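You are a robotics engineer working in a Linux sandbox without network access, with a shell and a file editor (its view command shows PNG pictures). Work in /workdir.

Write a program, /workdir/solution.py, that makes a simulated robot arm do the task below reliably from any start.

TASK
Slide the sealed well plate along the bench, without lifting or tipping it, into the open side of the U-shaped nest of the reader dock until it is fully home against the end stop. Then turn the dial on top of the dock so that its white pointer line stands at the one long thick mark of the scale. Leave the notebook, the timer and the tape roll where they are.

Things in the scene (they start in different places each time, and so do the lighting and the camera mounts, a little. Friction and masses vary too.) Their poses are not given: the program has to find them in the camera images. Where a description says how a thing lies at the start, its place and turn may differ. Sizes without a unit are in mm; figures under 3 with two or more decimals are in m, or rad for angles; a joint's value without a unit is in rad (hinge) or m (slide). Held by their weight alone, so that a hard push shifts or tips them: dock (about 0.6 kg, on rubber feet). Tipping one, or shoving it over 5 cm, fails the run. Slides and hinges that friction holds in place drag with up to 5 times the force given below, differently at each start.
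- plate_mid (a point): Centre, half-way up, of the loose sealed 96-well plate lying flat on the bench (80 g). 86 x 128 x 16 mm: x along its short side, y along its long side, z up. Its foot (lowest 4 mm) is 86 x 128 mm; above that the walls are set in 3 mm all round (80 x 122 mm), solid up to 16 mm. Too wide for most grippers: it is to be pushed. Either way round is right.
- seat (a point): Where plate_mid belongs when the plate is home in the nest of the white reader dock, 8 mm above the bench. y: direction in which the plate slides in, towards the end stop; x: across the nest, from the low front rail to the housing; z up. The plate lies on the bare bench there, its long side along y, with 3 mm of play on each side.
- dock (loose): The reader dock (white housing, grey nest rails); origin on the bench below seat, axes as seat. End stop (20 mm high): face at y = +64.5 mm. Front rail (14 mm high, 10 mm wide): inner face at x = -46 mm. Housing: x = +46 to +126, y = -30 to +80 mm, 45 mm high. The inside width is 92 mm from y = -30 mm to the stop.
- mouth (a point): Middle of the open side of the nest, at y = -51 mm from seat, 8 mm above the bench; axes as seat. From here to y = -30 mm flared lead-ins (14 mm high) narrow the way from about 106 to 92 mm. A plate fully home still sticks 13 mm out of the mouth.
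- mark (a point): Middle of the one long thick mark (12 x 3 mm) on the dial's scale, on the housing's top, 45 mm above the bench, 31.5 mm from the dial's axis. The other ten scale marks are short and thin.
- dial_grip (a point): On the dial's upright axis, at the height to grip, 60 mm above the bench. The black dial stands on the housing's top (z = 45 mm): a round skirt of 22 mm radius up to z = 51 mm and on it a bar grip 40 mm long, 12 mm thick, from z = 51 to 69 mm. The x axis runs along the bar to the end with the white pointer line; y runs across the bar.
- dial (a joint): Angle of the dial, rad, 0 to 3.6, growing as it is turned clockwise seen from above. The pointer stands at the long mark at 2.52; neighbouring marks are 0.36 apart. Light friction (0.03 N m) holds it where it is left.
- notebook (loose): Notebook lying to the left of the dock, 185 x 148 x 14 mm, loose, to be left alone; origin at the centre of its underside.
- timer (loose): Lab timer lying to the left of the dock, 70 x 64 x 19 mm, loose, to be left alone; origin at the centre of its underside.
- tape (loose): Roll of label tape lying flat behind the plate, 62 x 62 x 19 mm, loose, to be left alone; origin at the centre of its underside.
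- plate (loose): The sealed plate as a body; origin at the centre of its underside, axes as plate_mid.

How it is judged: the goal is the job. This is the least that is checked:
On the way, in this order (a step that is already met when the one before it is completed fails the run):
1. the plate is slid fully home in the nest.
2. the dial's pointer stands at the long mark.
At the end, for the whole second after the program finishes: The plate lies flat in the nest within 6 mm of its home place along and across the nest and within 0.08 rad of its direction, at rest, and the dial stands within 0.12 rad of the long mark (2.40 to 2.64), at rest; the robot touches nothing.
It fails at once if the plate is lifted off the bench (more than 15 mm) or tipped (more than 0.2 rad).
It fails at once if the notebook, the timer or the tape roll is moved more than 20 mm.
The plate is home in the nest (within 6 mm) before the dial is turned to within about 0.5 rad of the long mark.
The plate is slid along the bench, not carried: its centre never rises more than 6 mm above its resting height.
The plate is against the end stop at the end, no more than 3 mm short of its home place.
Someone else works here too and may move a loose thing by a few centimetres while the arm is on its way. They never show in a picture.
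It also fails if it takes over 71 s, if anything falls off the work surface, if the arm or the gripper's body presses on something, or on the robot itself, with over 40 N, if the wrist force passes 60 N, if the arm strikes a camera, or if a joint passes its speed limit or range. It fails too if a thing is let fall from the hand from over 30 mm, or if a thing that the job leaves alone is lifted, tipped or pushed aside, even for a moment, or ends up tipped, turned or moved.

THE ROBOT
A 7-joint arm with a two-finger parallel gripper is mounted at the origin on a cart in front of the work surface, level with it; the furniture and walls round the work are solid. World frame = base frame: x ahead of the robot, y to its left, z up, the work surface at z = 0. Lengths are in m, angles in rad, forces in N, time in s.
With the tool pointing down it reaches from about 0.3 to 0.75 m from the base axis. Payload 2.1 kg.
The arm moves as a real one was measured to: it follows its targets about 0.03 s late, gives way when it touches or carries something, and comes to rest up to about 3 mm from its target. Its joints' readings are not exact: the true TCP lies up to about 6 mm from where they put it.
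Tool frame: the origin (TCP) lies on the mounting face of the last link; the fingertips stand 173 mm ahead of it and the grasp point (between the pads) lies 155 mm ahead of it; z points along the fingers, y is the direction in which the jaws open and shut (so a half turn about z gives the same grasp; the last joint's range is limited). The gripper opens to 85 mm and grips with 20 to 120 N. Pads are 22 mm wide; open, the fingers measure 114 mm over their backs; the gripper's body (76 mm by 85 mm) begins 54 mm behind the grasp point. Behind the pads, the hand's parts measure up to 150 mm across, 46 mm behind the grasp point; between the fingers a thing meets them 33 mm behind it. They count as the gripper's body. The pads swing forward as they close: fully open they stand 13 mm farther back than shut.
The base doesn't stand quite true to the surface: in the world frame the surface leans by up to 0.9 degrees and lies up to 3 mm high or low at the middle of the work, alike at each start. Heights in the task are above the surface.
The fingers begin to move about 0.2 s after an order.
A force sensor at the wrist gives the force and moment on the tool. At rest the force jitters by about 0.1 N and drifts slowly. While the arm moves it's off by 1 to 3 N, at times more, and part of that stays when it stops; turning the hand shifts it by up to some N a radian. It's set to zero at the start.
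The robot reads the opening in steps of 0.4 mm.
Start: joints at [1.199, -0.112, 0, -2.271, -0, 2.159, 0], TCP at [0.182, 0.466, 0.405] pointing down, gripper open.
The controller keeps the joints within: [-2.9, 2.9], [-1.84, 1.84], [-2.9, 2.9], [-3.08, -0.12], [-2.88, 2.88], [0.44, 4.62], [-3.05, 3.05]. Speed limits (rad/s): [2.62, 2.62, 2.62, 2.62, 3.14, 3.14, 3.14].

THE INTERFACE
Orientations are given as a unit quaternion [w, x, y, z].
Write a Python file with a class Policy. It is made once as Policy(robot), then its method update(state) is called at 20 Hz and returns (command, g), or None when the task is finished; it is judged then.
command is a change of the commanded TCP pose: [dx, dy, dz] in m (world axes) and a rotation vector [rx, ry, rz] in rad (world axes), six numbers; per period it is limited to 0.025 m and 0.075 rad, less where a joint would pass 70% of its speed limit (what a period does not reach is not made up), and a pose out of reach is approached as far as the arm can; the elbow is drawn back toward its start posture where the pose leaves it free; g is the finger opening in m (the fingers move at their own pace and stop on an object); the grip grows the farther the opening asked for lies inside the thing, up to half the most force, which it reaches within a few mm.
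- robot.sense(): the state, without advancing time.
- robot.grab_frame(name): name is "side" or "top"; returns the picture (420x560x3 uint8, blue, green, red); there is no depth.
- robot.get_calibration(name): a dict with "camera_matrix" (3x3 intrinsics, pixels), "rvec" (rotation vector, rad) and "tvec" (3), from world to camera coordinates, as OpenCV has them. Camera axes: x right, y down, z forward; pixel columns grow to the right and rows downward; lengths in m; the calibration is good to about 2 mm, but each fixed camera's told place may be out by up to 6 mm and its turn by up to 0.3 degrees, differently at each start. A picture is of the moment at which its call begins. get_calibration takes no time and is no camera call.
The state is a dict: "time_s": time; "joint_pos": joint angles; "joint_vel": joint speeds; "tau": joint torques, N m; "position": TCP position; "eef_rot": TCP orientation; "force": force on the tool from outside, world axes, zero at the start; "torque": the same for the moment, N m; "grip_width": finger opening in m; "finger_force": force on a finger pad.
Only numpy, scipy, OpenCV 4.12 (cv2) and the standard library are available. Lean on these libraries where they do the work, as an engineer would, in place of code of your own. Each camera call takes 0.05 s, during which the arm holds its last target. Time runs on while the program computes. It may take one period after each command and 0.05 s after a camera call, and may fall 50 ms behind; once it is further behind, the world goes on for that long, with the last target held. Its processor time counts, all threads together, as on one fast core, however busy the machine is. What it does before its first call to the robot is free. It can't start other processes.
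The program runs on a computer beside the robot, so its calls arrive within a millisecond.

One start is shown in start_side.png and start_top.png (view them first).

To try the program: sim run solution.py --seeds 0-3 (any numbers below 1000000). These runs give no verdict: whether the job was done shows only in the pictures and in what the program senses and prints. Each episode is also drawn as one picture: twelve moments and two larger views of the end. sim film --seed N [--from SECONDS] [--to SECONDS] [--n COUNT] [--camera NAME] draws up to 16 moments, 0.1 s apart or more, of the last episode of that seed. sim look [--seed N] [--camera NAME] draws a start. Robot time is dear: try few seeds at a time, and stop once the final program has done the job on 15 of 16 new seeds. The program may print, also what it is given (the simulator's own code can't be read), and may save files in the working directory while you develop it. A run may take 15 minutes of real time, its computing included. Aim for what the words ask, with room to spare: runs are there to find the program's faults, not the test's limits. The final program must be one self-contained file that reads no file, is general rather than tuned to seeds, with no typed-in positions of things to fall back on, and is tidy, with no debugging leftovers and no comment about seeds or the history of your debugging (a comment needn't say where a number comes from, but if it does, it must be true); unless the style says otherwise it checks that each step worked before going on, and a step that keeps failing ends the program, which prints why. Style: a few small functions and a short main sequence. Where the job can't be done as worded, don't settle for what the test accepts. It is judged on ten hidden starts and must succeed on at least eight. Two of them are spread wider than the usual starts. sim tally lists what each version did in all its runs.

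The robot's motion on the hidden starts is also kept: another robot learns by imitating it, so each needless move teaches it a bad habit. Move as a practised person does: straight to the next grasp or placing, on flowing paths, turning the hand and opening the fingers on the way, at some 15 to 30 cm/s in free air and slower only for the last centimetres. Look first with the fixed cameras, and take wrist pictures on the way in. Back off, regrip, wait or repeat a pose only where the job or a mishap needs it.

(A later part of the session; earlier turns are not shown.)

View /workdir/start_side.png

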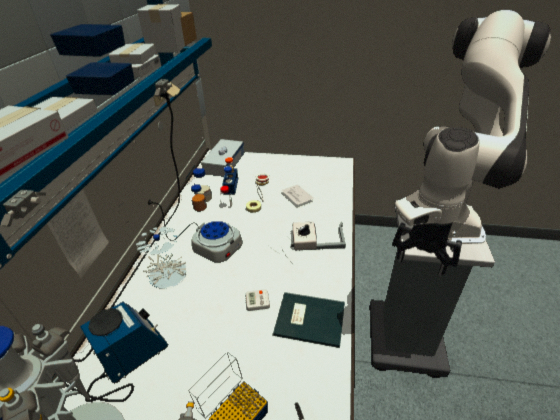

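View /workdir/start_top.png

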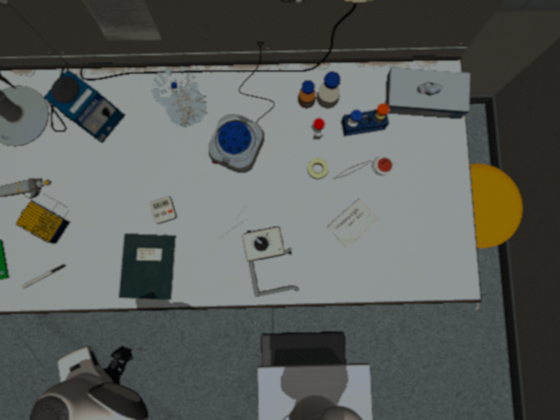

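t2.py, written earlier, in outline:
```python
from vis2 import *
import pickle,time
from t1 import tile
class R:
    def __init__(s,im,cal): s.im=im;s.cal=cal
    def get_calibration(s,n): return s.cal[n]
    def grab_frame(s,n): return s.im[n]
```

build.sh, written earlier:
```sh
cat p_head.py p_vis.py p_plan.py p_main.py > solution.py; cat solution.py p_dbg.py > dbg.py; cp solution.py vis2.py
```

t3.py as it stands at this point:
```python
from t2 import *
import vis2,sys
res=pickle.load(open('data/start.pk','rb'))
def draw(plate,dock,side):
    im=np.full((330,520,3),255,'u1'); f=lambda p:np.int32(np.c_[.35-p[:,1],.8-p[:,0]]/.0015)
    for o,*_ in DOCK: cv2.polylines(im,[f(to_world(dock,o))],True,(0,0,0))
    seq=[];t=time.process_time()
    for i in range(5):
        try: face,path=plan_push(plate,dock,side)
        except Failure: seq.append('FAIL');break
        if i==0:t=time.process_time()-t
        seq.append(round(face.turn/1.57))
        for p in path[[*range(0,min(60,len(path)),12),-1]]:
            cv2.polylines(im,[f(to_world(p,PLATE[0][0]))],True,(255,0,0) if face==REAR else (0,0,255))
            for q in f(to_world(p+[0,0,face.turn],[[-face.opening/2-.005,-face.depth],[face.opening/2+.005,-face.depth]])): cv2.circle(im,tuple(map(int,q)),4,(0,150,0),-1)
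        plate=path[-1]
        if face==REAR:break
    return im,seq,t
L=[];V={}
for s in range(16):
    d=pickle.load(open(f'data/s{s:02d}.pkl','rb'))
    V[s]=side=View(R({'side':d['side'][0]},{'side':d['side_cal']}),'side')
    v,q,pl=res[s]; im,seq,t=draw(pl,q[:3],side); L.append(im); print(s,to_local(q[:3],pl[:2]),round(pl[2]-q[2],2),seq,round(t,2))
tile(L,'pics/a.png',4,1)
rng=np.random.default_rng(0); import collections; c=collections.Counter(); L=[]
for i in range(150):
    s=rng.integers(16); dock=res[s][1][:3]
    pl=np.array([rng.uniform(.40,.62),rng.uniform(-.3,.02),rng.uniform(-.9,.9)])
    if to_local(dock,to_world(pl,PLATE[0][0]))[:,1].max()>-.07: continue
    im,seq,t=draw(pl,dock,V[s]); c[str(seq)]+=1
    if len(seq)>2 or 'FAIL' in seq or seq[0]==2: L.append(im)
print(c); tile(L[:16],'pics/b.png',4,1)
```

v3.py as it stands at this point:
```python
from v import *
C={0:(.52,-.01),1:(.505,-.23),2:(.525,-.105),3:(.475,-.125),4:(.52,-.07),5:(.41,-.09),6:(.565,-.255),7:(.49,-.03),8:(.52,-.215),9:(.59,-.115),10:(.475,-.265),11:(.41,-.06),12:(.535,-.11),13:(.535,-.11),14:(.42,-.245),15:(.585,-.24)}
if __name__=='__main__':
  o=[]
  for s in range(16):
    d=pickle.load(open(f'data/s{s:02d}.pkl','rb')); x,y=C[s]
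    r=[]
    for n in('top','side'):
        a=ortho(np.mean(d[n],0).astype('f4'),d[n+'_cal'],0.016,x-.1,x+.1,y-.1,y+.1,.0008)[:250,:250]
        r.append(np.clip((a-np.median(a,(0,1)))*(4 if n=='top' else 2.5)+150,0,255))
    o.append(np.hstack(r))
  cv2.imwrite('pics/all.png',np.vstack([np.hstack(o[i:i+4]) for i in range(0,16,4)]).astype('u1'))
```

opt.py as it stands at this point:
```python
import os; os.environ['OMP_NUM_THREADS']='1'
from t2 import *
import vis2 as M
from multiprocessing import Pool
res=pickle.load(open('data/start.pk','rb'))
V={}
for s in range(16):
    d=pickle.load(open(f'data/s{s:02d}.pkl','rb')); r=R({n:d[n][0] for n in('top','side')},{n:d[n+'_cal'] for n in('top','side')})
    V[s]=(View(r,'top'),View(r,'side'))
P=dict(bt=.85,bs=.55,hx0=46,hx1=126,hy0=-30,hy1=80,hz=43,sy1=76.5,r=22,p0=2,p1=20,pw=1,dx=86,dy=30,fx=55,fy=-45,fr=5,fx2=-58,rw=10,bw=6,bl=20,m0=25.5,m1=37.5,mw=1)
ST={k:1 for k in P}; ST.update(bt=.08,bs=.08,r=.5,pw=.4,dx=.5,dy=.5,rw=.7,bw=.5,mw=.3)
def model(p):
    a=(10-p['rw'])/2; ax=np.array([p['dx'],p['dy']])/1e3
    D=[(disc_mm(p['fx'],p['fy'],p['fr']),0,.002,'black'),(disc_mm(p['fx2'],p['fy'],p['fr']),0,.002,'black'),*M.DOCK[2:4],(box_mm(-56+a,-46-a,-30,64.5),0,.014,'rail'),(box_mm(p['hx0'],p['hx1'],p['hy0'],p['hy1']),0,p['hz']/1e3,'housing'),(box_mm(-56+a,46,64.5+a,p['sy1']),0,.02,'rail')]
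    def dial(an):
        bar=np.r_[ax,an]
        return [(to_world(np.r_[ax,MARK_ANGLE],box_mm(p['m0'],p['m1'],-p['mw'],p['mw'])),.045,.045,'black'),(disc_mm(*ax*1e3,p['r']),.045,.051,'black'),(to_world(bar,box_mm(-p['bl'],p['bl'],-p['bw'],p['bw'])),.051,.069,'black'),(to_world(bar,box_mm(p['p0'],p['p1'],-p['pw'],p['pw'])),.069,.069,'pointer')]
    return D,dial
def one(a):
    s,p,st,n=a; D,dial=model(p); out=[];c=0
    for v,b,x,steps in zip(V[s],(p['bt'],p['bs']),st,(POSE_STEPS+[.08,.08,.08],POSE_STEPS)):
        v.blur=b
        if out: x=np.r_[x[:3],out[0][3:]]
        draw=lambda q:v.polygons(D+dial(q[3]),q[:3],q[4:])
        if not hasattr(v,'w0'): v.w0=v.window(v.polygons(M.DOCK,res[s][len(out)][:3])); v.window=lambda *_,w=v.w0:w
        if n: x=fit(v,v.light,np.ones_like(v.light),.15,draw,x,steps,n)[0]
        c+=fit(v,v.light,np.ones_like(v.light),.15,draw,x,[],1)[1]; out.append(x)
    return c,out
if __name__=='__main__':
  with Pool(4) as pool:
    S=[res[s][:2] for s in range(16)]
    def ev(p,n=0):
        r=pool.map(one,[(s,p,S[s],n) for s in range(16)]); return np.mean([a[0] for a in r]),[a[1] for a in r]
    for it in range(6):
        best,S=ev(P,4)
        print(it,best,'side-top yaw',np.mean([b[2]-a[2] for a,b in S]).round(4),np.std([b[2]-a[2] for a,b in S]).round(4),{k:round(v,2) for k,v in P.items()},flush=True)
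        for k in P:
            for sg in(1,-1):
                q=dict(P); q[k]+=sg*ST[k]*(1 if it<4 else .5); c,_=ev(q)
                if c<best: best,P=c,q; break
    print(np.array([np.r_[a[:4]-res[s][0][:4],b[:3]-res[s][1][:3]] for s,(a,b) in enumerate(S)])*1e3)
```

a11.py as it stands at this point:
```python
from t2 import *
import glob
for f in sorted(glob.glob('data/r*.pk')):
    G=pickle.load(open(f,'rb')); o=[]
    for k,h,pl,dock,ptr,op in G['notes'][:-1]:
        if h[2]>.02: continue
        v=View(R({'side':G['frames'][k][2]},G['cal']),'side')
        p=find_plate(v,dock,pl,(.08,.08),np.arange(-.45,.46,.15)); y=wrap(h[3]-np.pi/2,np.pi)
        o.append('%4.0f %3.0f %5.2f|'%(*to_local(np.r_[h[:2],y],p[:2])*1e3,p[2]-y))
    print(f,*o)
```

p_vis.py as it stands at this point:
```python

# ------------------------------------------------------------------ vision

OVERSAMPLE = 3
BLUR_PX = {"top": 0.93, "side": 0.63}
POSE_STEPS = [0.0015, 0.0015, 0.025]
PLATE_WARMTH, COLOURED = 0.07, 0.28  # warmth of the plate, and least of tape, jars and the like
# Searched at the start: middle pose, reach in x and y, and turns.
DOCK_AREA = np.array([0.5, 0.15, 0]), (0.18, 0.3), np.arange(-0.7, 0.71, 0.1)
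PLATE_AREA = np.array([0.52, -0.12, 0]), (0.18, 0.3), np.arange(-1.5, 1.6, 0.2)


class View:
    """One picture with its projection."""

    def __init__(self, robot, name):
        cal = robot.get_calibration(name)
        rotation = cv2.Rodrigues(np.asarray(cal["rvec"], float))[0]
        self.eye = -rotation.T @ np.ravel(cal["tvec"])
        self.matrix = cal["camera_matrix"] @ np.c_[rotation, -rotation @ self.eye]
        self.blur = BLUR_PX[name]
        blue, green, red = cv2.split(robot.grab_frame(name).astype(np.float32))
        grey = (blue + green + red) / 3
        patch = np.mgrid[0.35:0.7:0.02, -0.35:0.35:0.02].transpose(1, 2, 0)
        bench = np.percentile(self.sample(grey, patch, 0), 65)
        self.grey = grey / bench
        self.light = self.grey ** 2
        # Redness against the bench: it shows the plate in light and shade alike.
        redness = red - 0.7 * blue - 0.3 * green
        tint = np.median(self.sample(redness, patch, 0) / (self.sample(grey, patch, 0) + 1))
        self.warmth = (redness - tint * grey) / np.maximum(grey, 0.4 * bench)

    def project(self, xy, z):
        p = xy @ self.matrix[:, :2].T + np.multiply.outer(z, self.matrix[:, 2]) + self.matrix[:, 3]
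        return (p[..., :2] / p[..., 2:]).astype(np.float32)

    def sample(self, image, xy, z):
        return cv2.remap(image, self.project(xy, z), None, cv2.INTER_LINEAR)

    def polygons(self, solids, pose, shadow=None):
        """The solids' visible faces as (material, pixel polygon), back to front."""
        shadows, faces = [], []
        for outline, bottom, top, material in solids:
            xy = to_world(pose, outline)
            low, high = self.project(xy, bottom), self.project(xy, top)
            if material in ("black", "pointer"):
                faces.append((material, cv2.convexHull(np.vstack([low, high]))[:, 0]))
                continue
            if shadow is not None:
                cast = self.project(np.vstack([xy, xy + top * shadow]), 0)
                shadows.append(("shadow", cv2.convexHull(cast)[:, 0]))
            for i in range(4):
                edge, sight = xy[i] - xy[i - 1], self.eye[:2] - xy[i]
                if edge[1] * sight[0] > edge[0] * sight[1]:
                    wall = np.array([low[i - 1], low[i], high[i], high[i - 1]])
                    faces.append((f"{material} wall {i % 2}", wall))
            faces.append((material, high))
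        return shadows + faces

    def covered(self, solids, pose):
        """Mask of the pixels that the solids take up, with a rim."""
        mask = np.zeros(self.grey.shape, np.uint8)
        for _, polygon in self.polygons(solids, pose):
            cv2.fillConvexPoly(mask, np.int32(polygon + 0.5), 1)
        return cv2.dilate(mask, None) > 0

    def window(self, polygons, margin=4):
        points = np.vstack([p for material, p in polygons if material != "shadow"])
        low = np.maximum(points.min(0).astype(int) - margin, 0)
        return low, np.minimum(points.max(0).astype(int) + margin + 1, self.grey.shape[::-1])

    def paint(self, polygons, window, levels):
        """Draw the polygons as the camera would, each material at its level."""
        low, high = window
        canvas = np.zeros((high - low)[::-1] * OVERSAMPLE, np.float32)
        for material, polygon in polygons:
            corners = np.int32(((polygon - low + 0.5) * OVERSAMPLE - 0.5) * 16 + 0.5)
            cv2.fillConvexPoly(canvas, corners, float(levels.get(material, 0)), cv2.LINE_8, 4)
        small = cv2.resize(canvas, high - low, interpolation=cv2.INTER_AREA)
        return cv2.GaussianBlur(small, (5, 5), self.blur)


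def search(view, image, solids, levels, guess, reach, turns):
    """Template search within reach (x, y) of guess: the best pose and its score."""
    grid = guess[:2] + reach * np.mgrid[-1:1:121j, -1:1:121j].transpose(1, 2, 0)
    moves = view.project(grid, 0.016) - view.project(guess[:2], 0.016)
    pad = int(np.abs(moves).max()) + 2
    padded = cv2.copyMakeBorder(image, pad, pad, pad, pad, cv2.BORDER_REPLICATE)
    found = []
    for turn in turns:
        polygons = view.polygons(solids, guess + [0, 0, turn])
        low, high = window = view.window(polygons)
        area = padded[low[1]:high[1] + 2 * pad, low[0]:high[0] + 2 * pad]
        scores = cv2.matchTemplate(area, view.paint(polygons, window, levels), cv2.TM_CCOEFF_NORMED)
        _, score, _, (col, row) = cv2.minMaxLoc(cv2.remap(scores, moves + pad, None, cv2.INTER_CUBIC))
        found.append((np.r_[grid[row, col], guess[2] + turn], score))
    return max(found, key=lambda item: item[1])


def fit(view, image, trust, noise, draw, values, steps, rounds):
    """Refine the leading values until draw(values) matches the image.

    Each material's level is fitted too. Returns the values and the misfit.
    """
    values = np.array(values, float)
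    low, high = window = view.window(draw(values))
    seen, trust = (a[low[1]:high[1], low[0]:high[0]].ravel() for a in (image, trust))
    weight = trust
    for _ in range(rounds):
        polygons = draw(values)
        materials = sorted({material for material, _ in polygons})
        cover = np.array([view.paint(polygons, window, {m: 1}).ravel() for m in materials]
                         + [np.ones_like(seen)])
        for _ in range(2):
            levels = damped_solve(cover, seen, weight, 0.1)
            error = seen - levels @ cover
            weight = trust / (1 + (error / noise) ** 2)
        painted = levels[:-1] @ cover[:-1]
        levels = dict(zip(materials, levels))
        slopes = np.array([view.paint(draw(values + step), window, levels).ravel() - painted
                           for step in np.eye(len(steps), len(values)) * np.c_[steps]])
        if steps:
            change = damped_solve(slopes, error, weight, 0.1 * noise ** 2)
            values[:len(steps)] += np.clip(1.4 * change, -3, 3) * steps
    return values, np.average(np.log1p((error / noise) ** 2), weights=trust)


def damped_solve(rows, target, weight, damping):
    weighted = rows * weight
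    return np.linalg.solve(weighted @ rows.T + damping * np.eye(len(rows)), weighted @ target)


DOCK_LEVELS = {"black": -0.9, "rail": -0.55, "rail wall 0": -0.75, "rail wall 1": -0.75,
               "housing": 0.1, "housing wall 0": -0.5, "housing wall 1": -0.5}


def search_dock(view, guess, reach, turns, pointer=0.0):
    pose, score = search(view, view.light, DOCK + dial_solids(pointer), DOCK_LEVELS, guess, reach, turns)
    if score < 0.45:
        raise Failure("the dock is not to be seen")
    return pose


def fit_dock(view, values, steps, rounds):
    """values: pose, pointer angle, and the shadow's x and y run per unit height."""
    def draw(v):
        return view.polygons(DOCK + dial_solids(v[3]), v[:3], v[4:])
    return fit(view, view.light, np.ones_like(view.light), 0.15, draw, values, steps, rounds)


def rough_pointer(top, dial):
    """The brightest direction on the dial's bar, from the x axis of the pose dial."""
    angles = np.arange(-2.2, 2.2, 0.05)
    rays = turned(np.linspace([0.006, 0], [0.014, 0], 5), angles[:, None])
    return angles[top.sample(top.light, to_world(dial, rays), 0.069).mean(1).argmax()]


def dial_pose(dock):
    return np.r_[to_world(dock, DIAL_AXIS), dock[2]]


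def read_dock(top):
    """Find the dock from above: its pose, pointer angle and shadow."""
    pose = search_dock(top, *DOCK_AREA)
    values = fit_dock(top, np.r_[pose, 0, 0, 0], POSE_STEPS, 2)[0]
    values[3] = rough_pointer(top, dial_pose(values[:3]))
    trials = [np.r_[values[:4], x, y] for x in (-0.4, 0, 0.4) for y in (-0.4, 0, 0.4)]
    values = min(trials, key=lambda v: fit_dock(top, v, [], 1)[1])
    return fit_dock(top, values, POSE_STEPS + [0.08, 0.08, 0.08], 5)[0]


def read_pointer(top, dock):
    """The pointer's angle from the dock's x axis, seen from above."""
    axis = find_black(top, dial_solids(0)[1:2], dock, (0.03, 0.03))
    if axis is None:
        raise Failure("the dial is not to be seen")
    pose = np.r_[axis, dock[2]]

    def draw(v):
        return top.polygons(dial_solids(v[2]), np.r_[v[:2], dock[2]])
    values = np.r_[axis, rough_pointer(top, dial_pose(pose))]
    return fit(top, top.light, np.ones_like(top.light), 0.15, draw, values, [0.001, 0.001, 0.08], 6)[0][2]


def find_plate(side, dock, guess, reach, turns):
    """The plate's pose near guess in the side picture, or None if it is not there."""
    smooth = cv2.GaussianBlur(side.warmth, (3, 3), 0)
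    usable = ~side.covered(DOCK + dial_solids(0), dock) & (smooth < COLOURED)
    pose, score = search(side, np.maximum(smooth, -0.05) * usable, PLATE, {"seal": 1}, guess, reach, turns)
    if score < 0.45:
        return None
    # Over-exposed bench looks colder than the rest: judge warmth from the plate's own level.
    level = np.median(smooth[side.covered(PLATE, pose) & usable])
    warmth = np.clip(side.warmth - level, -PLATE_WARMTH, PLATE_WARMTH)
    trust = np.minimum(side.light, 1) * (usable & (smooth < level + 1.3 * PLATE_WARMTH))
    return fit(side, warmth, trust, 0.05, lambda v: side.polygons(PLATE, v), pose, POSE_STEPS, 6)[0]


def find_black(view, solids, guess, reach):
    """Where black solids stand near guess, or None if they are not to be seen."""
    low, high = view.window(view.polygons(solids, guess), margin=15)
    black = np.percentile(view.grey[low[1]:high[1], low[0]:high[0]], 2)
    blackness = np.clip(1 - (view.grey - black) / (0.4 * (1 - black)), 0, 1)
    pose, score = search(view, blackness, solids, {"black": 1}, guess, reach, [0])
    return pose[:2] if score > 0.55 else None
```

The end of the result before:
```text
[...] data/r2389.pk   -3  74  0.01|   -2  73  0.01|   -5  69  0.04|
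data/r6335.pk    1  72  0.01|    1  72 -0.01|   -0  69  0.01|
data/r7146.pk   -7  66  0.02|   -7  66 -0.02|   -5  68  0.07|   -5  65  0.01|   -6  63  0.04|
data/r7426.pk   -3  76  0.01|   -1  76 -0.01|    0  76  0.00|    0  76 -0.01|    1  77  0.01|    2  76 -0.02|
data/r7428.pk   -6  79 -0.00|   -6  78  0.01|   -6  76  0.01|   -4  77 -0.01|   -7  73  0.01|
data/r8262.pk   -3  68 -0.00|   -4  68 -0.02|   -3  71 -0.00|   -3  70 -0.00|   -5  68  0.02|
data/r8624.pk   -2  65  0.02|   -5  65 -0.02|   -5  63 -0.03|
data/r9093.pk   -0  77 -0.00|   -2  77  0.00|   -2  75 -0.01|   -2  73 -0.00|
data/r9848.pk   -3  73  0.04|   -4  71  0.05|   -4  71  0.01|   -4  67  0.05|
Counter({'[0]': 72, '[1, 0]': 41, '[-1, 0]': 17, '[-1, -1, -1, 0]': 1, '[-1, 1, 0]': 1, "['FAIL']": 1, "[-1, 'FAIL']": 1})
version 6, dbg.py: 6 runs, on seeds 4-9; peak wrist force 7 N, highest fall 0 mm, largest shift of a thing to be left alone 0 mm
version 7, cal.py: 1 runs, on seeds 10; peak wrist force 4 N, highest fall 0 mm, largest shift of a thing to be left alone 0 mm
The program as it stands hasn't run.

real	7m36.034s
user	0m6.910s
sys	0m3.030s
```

```bash
cd /workdir; cat > a12.py <<'E'
from t2 import *
import glob,vis2
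d=pickle.load(open('data/s00.pkl','rb')); cal={n:d[n+'_cal'] for n in('top','side')}
SC=[];_s=vis2.search
def sr(*a): r=_s(*a); SC.append(round(r[1],2)); return r
vis2.search=sr
L=[]
for s in range(100,140):
    r=R({n:cv2.imread(f'looks/{s}_{n}.png') for n in cal},cal); top=View(r,'top');side=View(r,'side'); SC.clear()
    try:
        v=read_dock(top); q=search_dock(side,v[:3],(.12,.15),[-.1,0,.1],v[3]); q=fit_dock(side,np.r_[q,v[3:]],POSE_STEPS,5)[0][:3]
        find_black(side,dial_solids(v[3])[1:3],q,(.07,.07)); pl=find_plate(side,q,*PLATE_AREA)
        lv=np.median(side.warmth[side.covered(PLATE,pl)]); face,path=plan_push(pl,q,side)
    except Exception as e: print(s,'FAIL',repr(e),SC); continue
    print(s,v[:4].round(2),pl.round(2),to_local(q,pl[:2]).round(2),SC,round(float(lv),3),round(face.turn))
    L.append(np.hstack([over(top,r.im['top'],dial_solids(v[3])+DOCK,v[:3],50,2),over(side,r.im['side'],PLATE[1:],pl,25,4)]))
tile(L,'pics/a.png',5,1)
E
python3 a12.py
python3 - <<'E'
s=open('/workdir/t3.py').read()
s=s.replace("    if len(seq)>2 or","    if len(seq)>2 or 'FAIL' in seq: print(s,pl,to_local(dock,pl[:2]),seq)\n    if len(seq)>2 or").replace("range(150)","range(400)")
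open('/workdir/t3.py','w').write(s.replace("tile(L,'pics/a.png',4,1)",""))
E
python3 t3.py | tail -n +17
```

View /workdir/pics/a.png

```text
100 [ 0.58  0.08 -0.19 -0.06] [ 0.52 -0.23  0.05] [ 0.01 -0.24] [0.8, 0.86, 0.82, 0.98] 0.05 0
101 [ 0.49  0.16  0.01 -0.27] [0.5  0.01 0.34] [ 0.   -0.15] [0.82, 0.85, 0.83, 0.91] 0.046 -2
102 [ 0.52  0.15 -0.05 -0.19] [ 0.42 -0.3  -0.17] [-0.02 -0.44] [0.78, 0.9, 0.85, 0.96] 0.04 0
103 [0.45 0.13 0.14 0.01] [ 0.47 -0.33 -0.34] [-0.05 -0.42] [0.84, 0.9, 0.86, 0.89] 0.025 0
104 [ 0.5   0.13 -0.15  0.13] [ 0.49 -0.26 -0.2 ] [ 0.08 -0.35] [0.84, 0.94, 0.82, 0.96] 0.043 0
105 [0.58 0.18 0.03 0.11] [ 0.54 -0.21 -0.04] [ 0.   -0.41] [0.84, 0.91, 0.81, 0.97] 0.04 0
106 [ 0.46  0.11 -0.03  0.17] [ 0.58 -0.25 -0.04] [ 0.15 -0.3 ] [0.5, 0.59, 0.92, 0.95] 0.041 2
107 [0.55 0.05 0.12 0.62] [ 0.59 -0.34  0.19] [ 0.02 -0.37] [0.84, 0.86, 0.82, 0.9] 0.042 -2
108 [ 0.51  0.23 -0.09  0.31] [ 0.52 -0.18  0.5 ] [ 0.06 -0.37] [0.81, 0.94, 0.82, 0.97] 0.047 0
109 [ 0.44  0.18 -0.09  0.19] [ 0.41 -0.27  0.06] [ 0.01 -0.42] [0.91, 0.95, 0.83, 0.96] 0.042 0
110 [ 0.5   0.14 -0.03  0.57] [ 0.52 -0.13  0.37] [ 0.02 -0.24] [0.66, 0.7, 0.84, 0.96] 0.047 0
111 [0.49 0.19 0.08 0.4 ] [ 0.46 -0.31  0.04] [-0.04 -0.5 ] [0.74, 0.8, 0.81, 0.94] 0.046 0
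112 [ 0.51  0.13 -0.18  0.43] [ 0.47 -0.16 -0.06] [ 0.02 -0.3 ] [0.82, 0.92, 0.83, 0.97] 0.045 0
113 [0.55 0.09 0.02 0.68] [ 0.53 -0.14  0.02] [ 0.01 -0.2 ] [0.89, 0.93, 0.81, 0.97] 0.041 0
114 [ 0.54  0.    0.07 -0.08] [ 0.54 -0.31 -0.37] [-0.03 -0.28] [0.84, 0.9, 0.83, 0.97] 0.072 0
115 [0.46 0.2  0.12 0.5 ] [ 0.59 -0.28 -0.05] [ 0.05 -0.48] [0.84, 0.86, 0.84, 0.93] 0.039 0
116 [0.49 0.17 0.14 0.39] [ 0.39 -0.24  0.09] [-0.14 -0.33] [0.86, 0.92, 0.85, 0.98] 0.049 0
117 [ 0.62 -0.   -0.08  0.65] [ 0.4  -0.14 -0.32] [-0.19 -0.15] [0.7, 0.81, 0.85, 0.96] 0.041 -2
118 [ 0.53  0.28 -0.13  0.25] [ 0.52 -0.19  0.2 ] [ 0.06 -0.43] [0.81, 0.92, 0.85, 0.96] 0.039 0
119 [ 0.49  0.21 -0.12  0.14] [ 0.6  -0.18 -0.3 ] [ 0.16 -0.34] [0.87, 0.92, 0.8, 0.96] 0.039 0
120 [ 0.45  0.04  0.07 -0.19] [ 0.52 -0.17 -0.13] [ 0.12 -0.17] [0.85, 0.86, 0.84, 0.98] 0.04 2
121 [0.44 0.1  0.04 0.38] [ 0.56 -0.09  0.1 ] [ 0.13 -0.18] [0.81, 0.89, 0.81, 0.97] 0.044 2
122 [ 0.57  0.1  -0.09 -0.16] [ 0.42 -0.14 -0.03] [-0.1  -0.19] [0.89, 0.91, 0.82, 0.96] 0.053 -2
123 [ 0.46  0.14 -0.13 -0.14] [ 0.58 -0.15  0.17] [ 0.2  -0.22] [0.67, 0.66, 0.83, 0.97] 0.046 2
124 [0.53 0.13 0.11 0.38] [ 0.46 -0.21  0.06] [-0.13 -0.29] [0.86, 0.91, 0.87, 0.98] 0.05 0
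125 [ 0.51  0.25 -0.14  0.48] [ 0.57 -0.14  0.6 ] [ 0.13 -0.37] [0.84, 0.94, 0.83, 0.97] 0.048 0
126 [0.58 0.14 0.2  0.18] [ 0.45 -0.23  0.53] [-0.13 -0.32] [0.85, 0.91, 0.84, 0.96] 0.045 -2
127 [0.53 0.06 0.17 0.51] [ 0.56 -0.23  0.22] [ 0.02 -0.3 ] [0.89, 0.93, 0.81, 0.95] 0.044 0
128 [ 0.62  0.04 -0.02  0.24] [ 0.46 -0.17  0.45] [-0.13 -0.21] [0.87, 0.88, 0.81, 0.98] 0.04 -2
129 [ 0.43  0.2   0.12 -0.18] [ 0.43 -0.03  0.06] [-0.03 -0.2 ] [0.83, 0.88, 0.84, 0.93] 0.042 -2
130 [ 0.47  0.23 -0.02  0.03] [ 0.39 -0.2  -0.15] [ 0.01 -0.38] [0.83, 0.89, 0.85, 0.97] 0.039 0
131 [ 0.44  0.24 -0.16  0.07] [ 0.45 -0.06  0.29] [ 0.07 -0.27] [0.8, 0.89, 0.82, 0.95] 0.048 0
132 [ 0.45  0.12  0.12 -0.43] [ 0.5  -0.21  0.22] [ 0.05 -0.27] [0.5, 0.55, 0.91, 0.97] 0.049 0
133 [0.45 0.21 0.05 0.07] [ 0.43 -0.13  0.65] [-0.   -0.32] [0.77, 0.83, 0.83, 0.95] 0.045 0
134 [0.51 0.2  0.11 0.44] [ 0.45 -0.03  0.34] [-0.07 -0.23] [0.88, 0.91, 0.79, 0.94] 0.044 -2
135 [ 0.51  0.11  0.18 -0.03] [ 0.53 -0.09  0.33] [ 0.02 -0.2 ] [0.78, 0.77, 0.81, 0.96] 0.052 0
136 [ 0.52  0.18 -0.08  0.58] [ 0.48 -0.15 -0.3 ] [ 0.01 -0.28] [0.89, 0.95, 0.83, 0.96] 0.037 0
137 [0.46 0.04 0.06 0.6 ] [ 0.37 -0.35 -0.18] [-0.05 -0.34] [0.88, 0.93, 0.86, 0.93] 0.044 0
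138 [0.46 0.19 0.16 0.51] [ 0.46 -0.23 -0.58] [-0.04 -0.4 ] [0.9, 0.9, 0.8, 0.95] 0.042 0
139 [ 0.41  0.2  -0.2  -0.03] [ 0.59 -0.33 -0.07] [ 0.29 -0.48] [0.79, 0.91, 0.81, 0.91] 0.04 0
9 [ 0.6073 -0.1832 -0.7101] [ 0.1274 -0.2953] [-1, -1, -1, 0]
6 [ 0.4253 -0.0667  0.7694] [-0.0041 -0.1744] [-1, 1, 0]
15 [ 0.6175 -0.2415  0.8334] [ 0.231  -0.4443] ['FAIL']
9 [ 0.606  -0.1759 -0.6034] [ 0.127 -0.288] [-1, 'FAIL']
7 [0.5239 0.0123 0.5106] [ 0.0053 -0.1564] [-1, 1, -1, 0]
0 [ 0.5981 -0.2195  0.8882] [ 0.1863 -0.3535] [-1, 1, 0]
Counter({'[0]': 219, '[1, 0]': 94, '[-1, 0]': 39, '[-1, 1, 0]': 2, '[-1, -1, -1, 0]': 1, "['FAIL']": 1, "[-1, 'FAIL']": 1, '[-1, 1, -1, 0]': 1})
```

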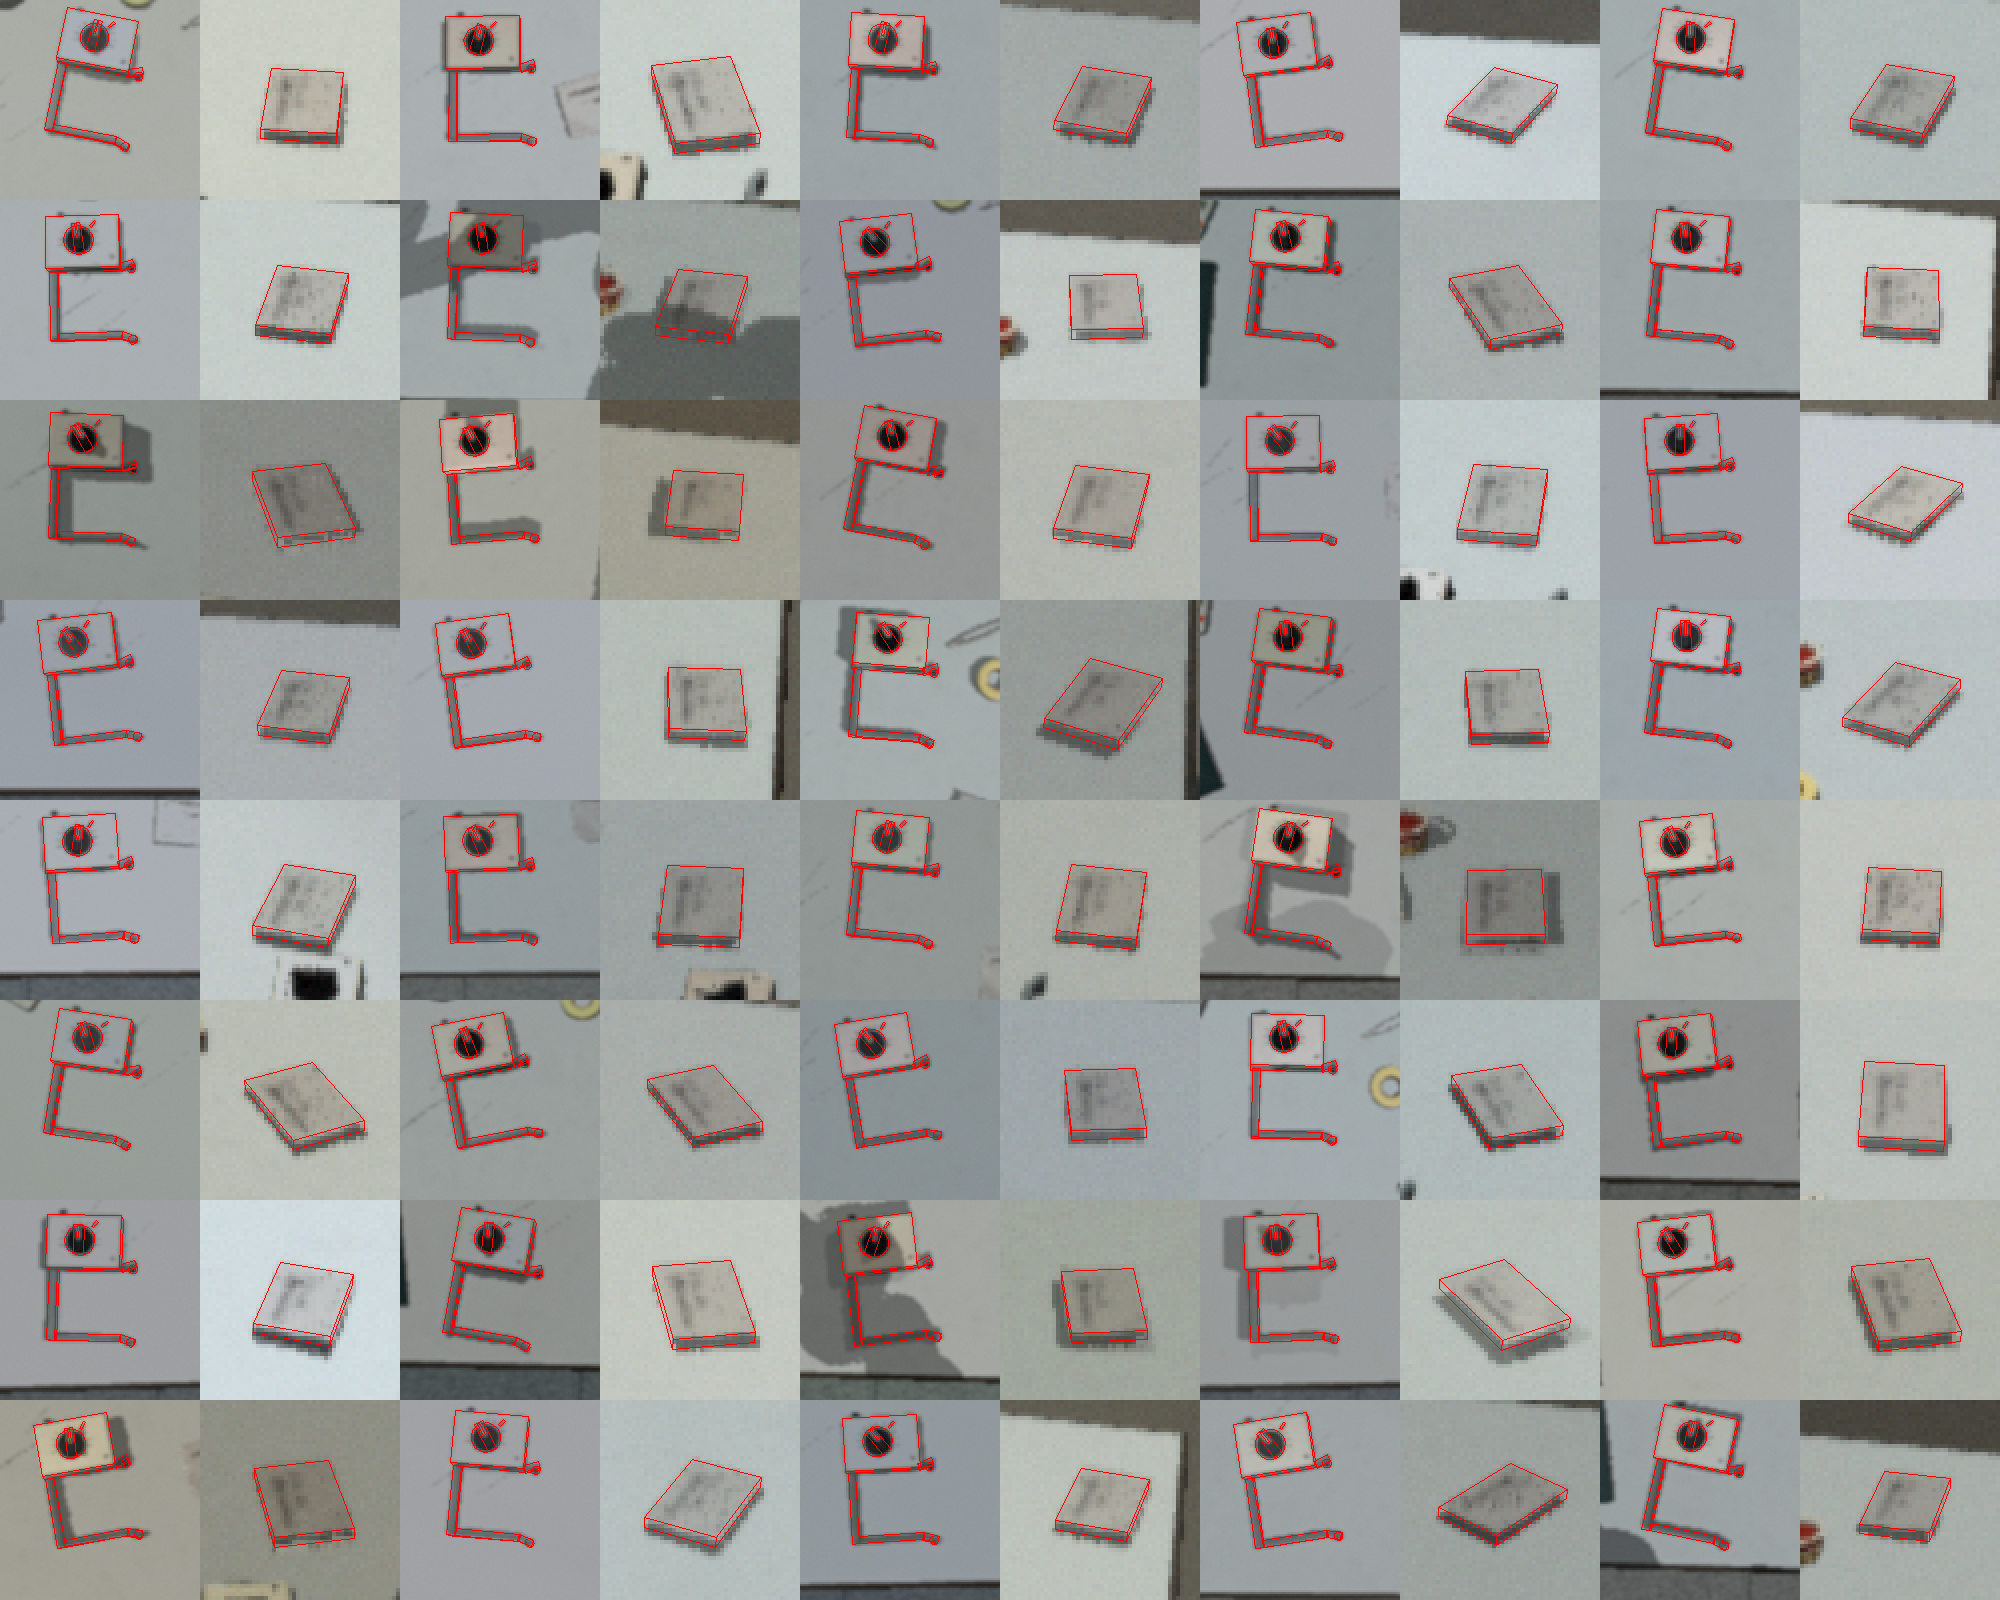

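```bash
cd /workdir; cat > a13.py <<'E'
from t2 import *
import glob
o=[]
for s in range(16):
    d=pickle.load(open(f'data/s{s:02d}.pkl','rb')); r=R({n:d[n][0] for n in('top','side')},{n:d[n+'_cal'] for n in('top','side')})
    v=read_dock(View(r,'top')); side=View(r,'side'); q=search_dock(side,v[:3],(.03,.03),[0],v[3]); q=fit_dock(side,np.r_[q,v[3:]],POSE_STEPS,5)[0]; o.append(np.r_[v[:4],q[:3]])
o=np.array(o)
try: p=np.load('data/old.npy'); print('new-old',((o-p).mean(0)*1e3).round(1),((o-p).std(0)*1e3).round(1))
except IOError: np.save('data/old.npy',o)
print('side-top yaw',(o[:,6]-o[:,2]).mean(),(o[:,6]-o[:,2]).std())
E=[]
for f in sorted(glob.glob('data/r*.pk')):
    G=pickle.load(open(f,'rb')); F=G['frames']; vw=lambda k:View(R({F[k][0]:F[k][2]},G['cal']),F[k][0]); v=read_dock(vw(0))
    def loc(side,g):
        q=search_dock(side,g,(.03,.03),np.arange(-.3,.31,.1),v[3]); return fit_dock(side,np.r_[q,v[3:]],POSE_STEPS,5)[0][:3]
    q=loc(vw(1),v[:3])
    k=[i for i in range(G.get('end',len(F))) if F[i][0]=='top'][-1]
    print(f,*[((loc(vw(n[0]),q+[.005,-.005,.13])-q)*1e3).round(0) for n in G['notes'][:3]],round(read_pointer(vw(k),v[:3])-MARK_ANGLE,3))
E
python3 a13.py; python3 - <<'E'
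s=open('p_vis.py').read()
a="        self.light = self.grey ** 2\n"
assert a in s
s=s.replace(a,'''        # Linear brightness with broad shadows divided out; things up to the dial's size remain.
        shading = cv2.morphologyEx(cv2.blur(grey, (3, 3)), cv2.MORPH_CLOSE, np.ones((19, 19), np.uint8))
        self.light = (grey / np.maximum(shading, 0.3 * bench)) ** 2
''').replace("np.minimum(side.light, 1) *","np.minimum(side.grey, 1) ** 2 *").replace('"housing": 0.1, ','')
open('p_vis.py','w').write(s)
E
sh build.sh; python3 a13.py; python3 a12.py | cut -c1-110
```

```text
side-top yaw 0.013937245949964448 0.007257685729537497
data/r1278.pk [-0.  0. -0.] [-0. -0. -0.] [-0. -0. -0.] -0.002
data/r1969.pk [ 1. -1.  8.] [ 0. -0.  6.] [-0. -0.  5.] 0.039
data/r2389.pk [-0.  0.  3.] [ 0.  0. -1.] [0. 0. 3.] -0.005
data/r6335.pk [-0. -0.  0.] [-0. -0. -1.] [ 0. -0.  3.] -0.004
data/r7146.pk [ 0. -0.  4.] [ 0. -0.  2.] [ 0. -0.  5.] 0.017
data/r7426.pk [ 0.  0. 10.] [ 0.  0. 10.] [0. 0. 9.] -0.033
data/r7428.pk [0. 0. 1.] [0. 0. 0.] [0. 0. 0.] 0.677
data/r8262.pk [ 0. -0.  3.] [ 0. -0.  2.] [ 0. -0.  2.] 0.022
data/r8624.pk [ 0. -0.  2.] [ 0. -0.  4.] [ 0. -0.  2.] 0.023
data/r9093.pk [ 0. -0.  4.] [0. 0. 3.] [ 0. -0.  3.] 0.048
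data/r9848.pk [0. 0. 0.] [0. 0. 1.] [0. 0. 6.] 0.01
new-old [-0.2 -0.  -0.4  6.8 -0.1  0.1 -0.5] [ 0.3  0.1  0.7 25.4  0.2  0.1  1.4]
side-top yaw 0.013871477067257065 0.007599880569398937
data/r1278.pk [-0. -0.  1.] [-0. -0.  0.] [-0. -0. -0.] -0.014
data/r1969.pk [ 0. -1. 10.] [ 1. -0.  7.] [-0. -0.  5.] 0.038
data/r2389.pk [0. 0. 4.] [-0. -0.  2.] [ 0. -0.  5.] 0.075
data/r6335.pk [-0. -0.  1.] [-0. -0.  1.] [-0. -0. -0.] 0.009
data/r7146.pk [ 0. -0.  5.] [ 0. -0.  4.] [ 0. -0.  5.] 0.028
data/r7426.pk [ 0.  0. 10.] [ 0.  0. 11.] [ 0.  0. 11.] 0.033
data/r7428.pk [0. 0. 0.] [ 0.  0. -1.] [ 0.  0. -0.] 0.667
data/r8262.pk [0. 0. 2.] [ 0. -0.  1.] [ 0. -0.  1.] 0.019
data/r8624.pk [ 0. -0.  3.] [ 0. -0.  3.] [ 0. -0.  2.] 0.016
data/r9093.pk [ 0. -0.  3.] [ 0. -0.  3.] [ 0. -0.  2.] 0.031
data/r9848.pk [0. 0. 0.] [0. 0. 1.] [0. 0. 1.] 0.056
100 [ 0.58  0.08 -0.2   0.  ] [ 0.52 -0.23  0.05] [ 0.01 -0.24] [0.81, 0.86, 0.82, 0.98] 0.05 0
101 [ 0.49  0.16  0.01 -0.27] [0.5  0.01 0.34] [ 0.   -0.15] [0.86, 0.87, 0.83, 0.91] 0.046 -2
102 [ 0.52  0.14 -0.04 -0.08] [ 0.42 -0.3  -0.17] [-0.02 -0.44] [0.78, 0.89, 0.85, 0.96] 0.04 0
103 [0.45 0.13 0.14 0.03] [ 0.47 -0.33 -0.34] [-0.05 -0.42] [0.87, 0.91, 0.86, 0.89] 0.025 0
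104 [ 0.5   0.13 -0.14  0.18] [ 0.49 -0.26 -0.2 ] [ 0.08 -0.35] [0.86, 0.95, 0.82, 0.96] 0.043 0
105 [0.58 0.18 0.03 0.14] [ 0.54 -0.21 -0.04] [ 0.   -0.41] [0.85, 0.92, 0.81, 0.97] 0.04 0
106 [ 0.46  0.1  -0.01  0.3 ] [ 0.58 -0.25 -0.04] [ 0.15 -0.31] [0.83, 0.78, 0.92, 0.95] 0.041 0
107 [0.55 0.05 0.12 0.63] [ 0.59 -0.34  0.19] [ 0.02 -0.37] [0.86, 0.86, 0.82, 0.9] 0.042 -2
108 [ 0.51  0.23 -0.09  0.28] [ 0.52 -0.18  0.5 ] [ 0.06 -0.37] [0.83, 0.94, 0.82, 0.97] 0.047 0
109 [ 0.44  0.18 -0.09  0.19] [ 0.41 -0.27  0.06] [ 0.01 -0.42] [0.91, 0.95, 0.83, 0.96] 0.042 0
110 [ 0.5   0.14 -0.03  0.59] [ 0.52 -0.13  0.37] [ 0.02 -0.24] [0.72, 0.74, 0.83, 0.96] 0.047 0
111 [0.49 0.19 0.08 0.41] [ 0.46 -0.31  0.04] [-0.04 -0.5 ] [0.74, 0.8, 0.81, 0.94] 0.046 0
112 [ 0.51  0.13 -0.18  0.42] [ 0.47 -0.16 -0.06] [ 0.02 -0.3 ] [0.84, 0.94, 0.82, 0.97] 0.045 0
113 [0.55 0.09 0.02 0.7 ] [ 0.53 -0.14  0.02] [ 0.01 -0.2 ] [0.9, 0.93, 0.82, 0.97] 0.041 0
114 [ 0.54  0.    0.07 -0.06] [ 0.54 -0.31 -0.37] [-0.03 -0.28] [0.87, 0.9, 0.84, 0.97] 0.072 0
115 [0.46 0.2  0.12 0.5 ] [ 0.59 -0.28 -0.05] [ 0.05 -0.48] [0.87, 0.89, 0.85, 0.93] 0.039 0
116 [0.49 0.17 0.14 0.41] [ 0.39 -0.24  0.09] [-0.14 -0.33] [0.88, 0.93, 0.85, 0.98] 0.049 0
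117 [ 0.62 -0.   -0.08  0.65] [ 0.4  -0.14 -0.32] [-0.19 -0.15] [0.73, 0.82, 0.85, 0.96] 0.041 -2
118 [ 0.53  0.28 -0.13  0.23] [ 0.52 -0.19  0.2 ] [ 0.06 -0.43] [0.85, 0.94, 0.85, 0.96] 0.039 0
119 [ 0.49  0.21 -0.12  0.21] [ 0.6  -0.18 -0.3 ] [ 0.17 -0.34] [0.9, 0.93, 0.8, 0.96] 0.039 0
120 [ 0.45  0.04  0.07 -0.2 ] [ 0.52 -0.17 -0.13] [ 0.12 -0.16] [0.87, 0.86, 0.84, 0.98] 0.04 2
121 [0.44 0.1  0.04 0.35] [ 0.56 -0.09  0.1 ] [ 0.13 -0.18] [0.83, 0.91, 0.81, 0.97] 0.044 2
122 [ 0.57  0.1  -0.1  -0.13] [ 0.42 -0.14 -0.03] [-0.1  -0.19] [0.9, 0.91, 0.82, 0.96] 0.053 -2
123 [ 0.46  0.14 -0.14 -0.03] [ 0.58 -0.15  0.17] [ 0.19 -0.22] [0.67, 0.75, 0.83, 0.97] 0.046 2
124 [0.53 0.13 0.11 0.35] [ 0.46 -0.21  0.06] [-0.13 -0.29] [0.87, 0.91, 0.86, 0.98] 0.05 0
125 [ 0.51  0.25 -0.14  0.46] [ 0.57 -0.14  0.6 ] [ 0.13 -0.37] [0.86, 0.94, 0.83, 0.97] 0.048 0
126 [0.58 0.14 0.2  0.17] [ 0.45 -0.23  0.53] [-0.14 -0.32] [0.87, 0.92, 0.84, 0.96] 0.045 -2
127 [0.53 0.06 0.16 0.52] [ 0.56 -0.23  0.22] [ 0.01 -0.3 ] [0.91, 0.93, 0.81, 0.95] 0.044 0
128 [ 0.62  0.04 -0.02  0.24] [ 0.46 -0.17  0.45] [-0.13 -0.21] [0.89, 0.89, 0.81, 0.98] 0.04 -2
129 [ 0.43  0.2   0.12 -0.16] [ 0.43 -0.03  0.06] [-0.03 -0.2 ] [0.83, 0.88, 0.84, 0.93] 0.042 0
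130 [ 0.47  0.23 -0.02  0.01] [ 0.39 -0.2  -0.15] [ 0.02 -0.38] [0.85, 0.9, 0.85, 0.97] 0.039 0
131 [ 0.44  0.24 -0.16  0.05] [ 0.45 -0.06  0.29] [ 0.07 -0.27] [0.81, 0.9, 0.82, 0.95] 0.048 0
132 [ 0.45  0.12  0.13 -0.4 ] [ 0.5  -0.21  0.22] [ 0.05 -0.27] [0.8, 0.81, 0.92, 0.97] 0.049 0
133 [0.45 0.21 0.05 0.08] [ 0.43 -0.13  0.65] [-0.   -0.32] [0.79, 0.84, 0.83, 0.95] 0.045 0
134 [0.51 0.2  0.11 0.45] [ 0.45 -0.03  0.34] [-0.07 -0.23] [0.89, 0.91, 0.79, 0.94] 0.044 -2
135 [ 0.51  0.11  0.18 -0.08] [ 0.53 -0.09  0.33] [ 0.03 -0.2 ] [0.79, 0.81, 0.81, 0.96] 0.052 0
136 [ 0.52  0.18 -0.08  0.58] [ 0.48 -0.15 -0.3 ] [ 0.01 -0.28] [0.91, 0.95, 0.83, 0.96] 0.037 0
137 [0.46 0.04 0.06 0.6 ] [ 0.37 -0.35 -0.18] [-0.05 -0.34] [0.89, 0.93, 0.86, 0.93] 0.044 0
138 [0.46 0.19 0.16 0.54] [ 0.46 -0.23 -0.58] [-0.04 -0.4 ] [0.92, 0.91, 0.8, 0.95] 0.042 0
139 [ 0.41  0.2  -0.2  -0.  ] [ 0.59 -0.33 -0.07] [ 0.29 -0.48] [0.84, 0.95, 0.82, 0.91] 0.04 0
```

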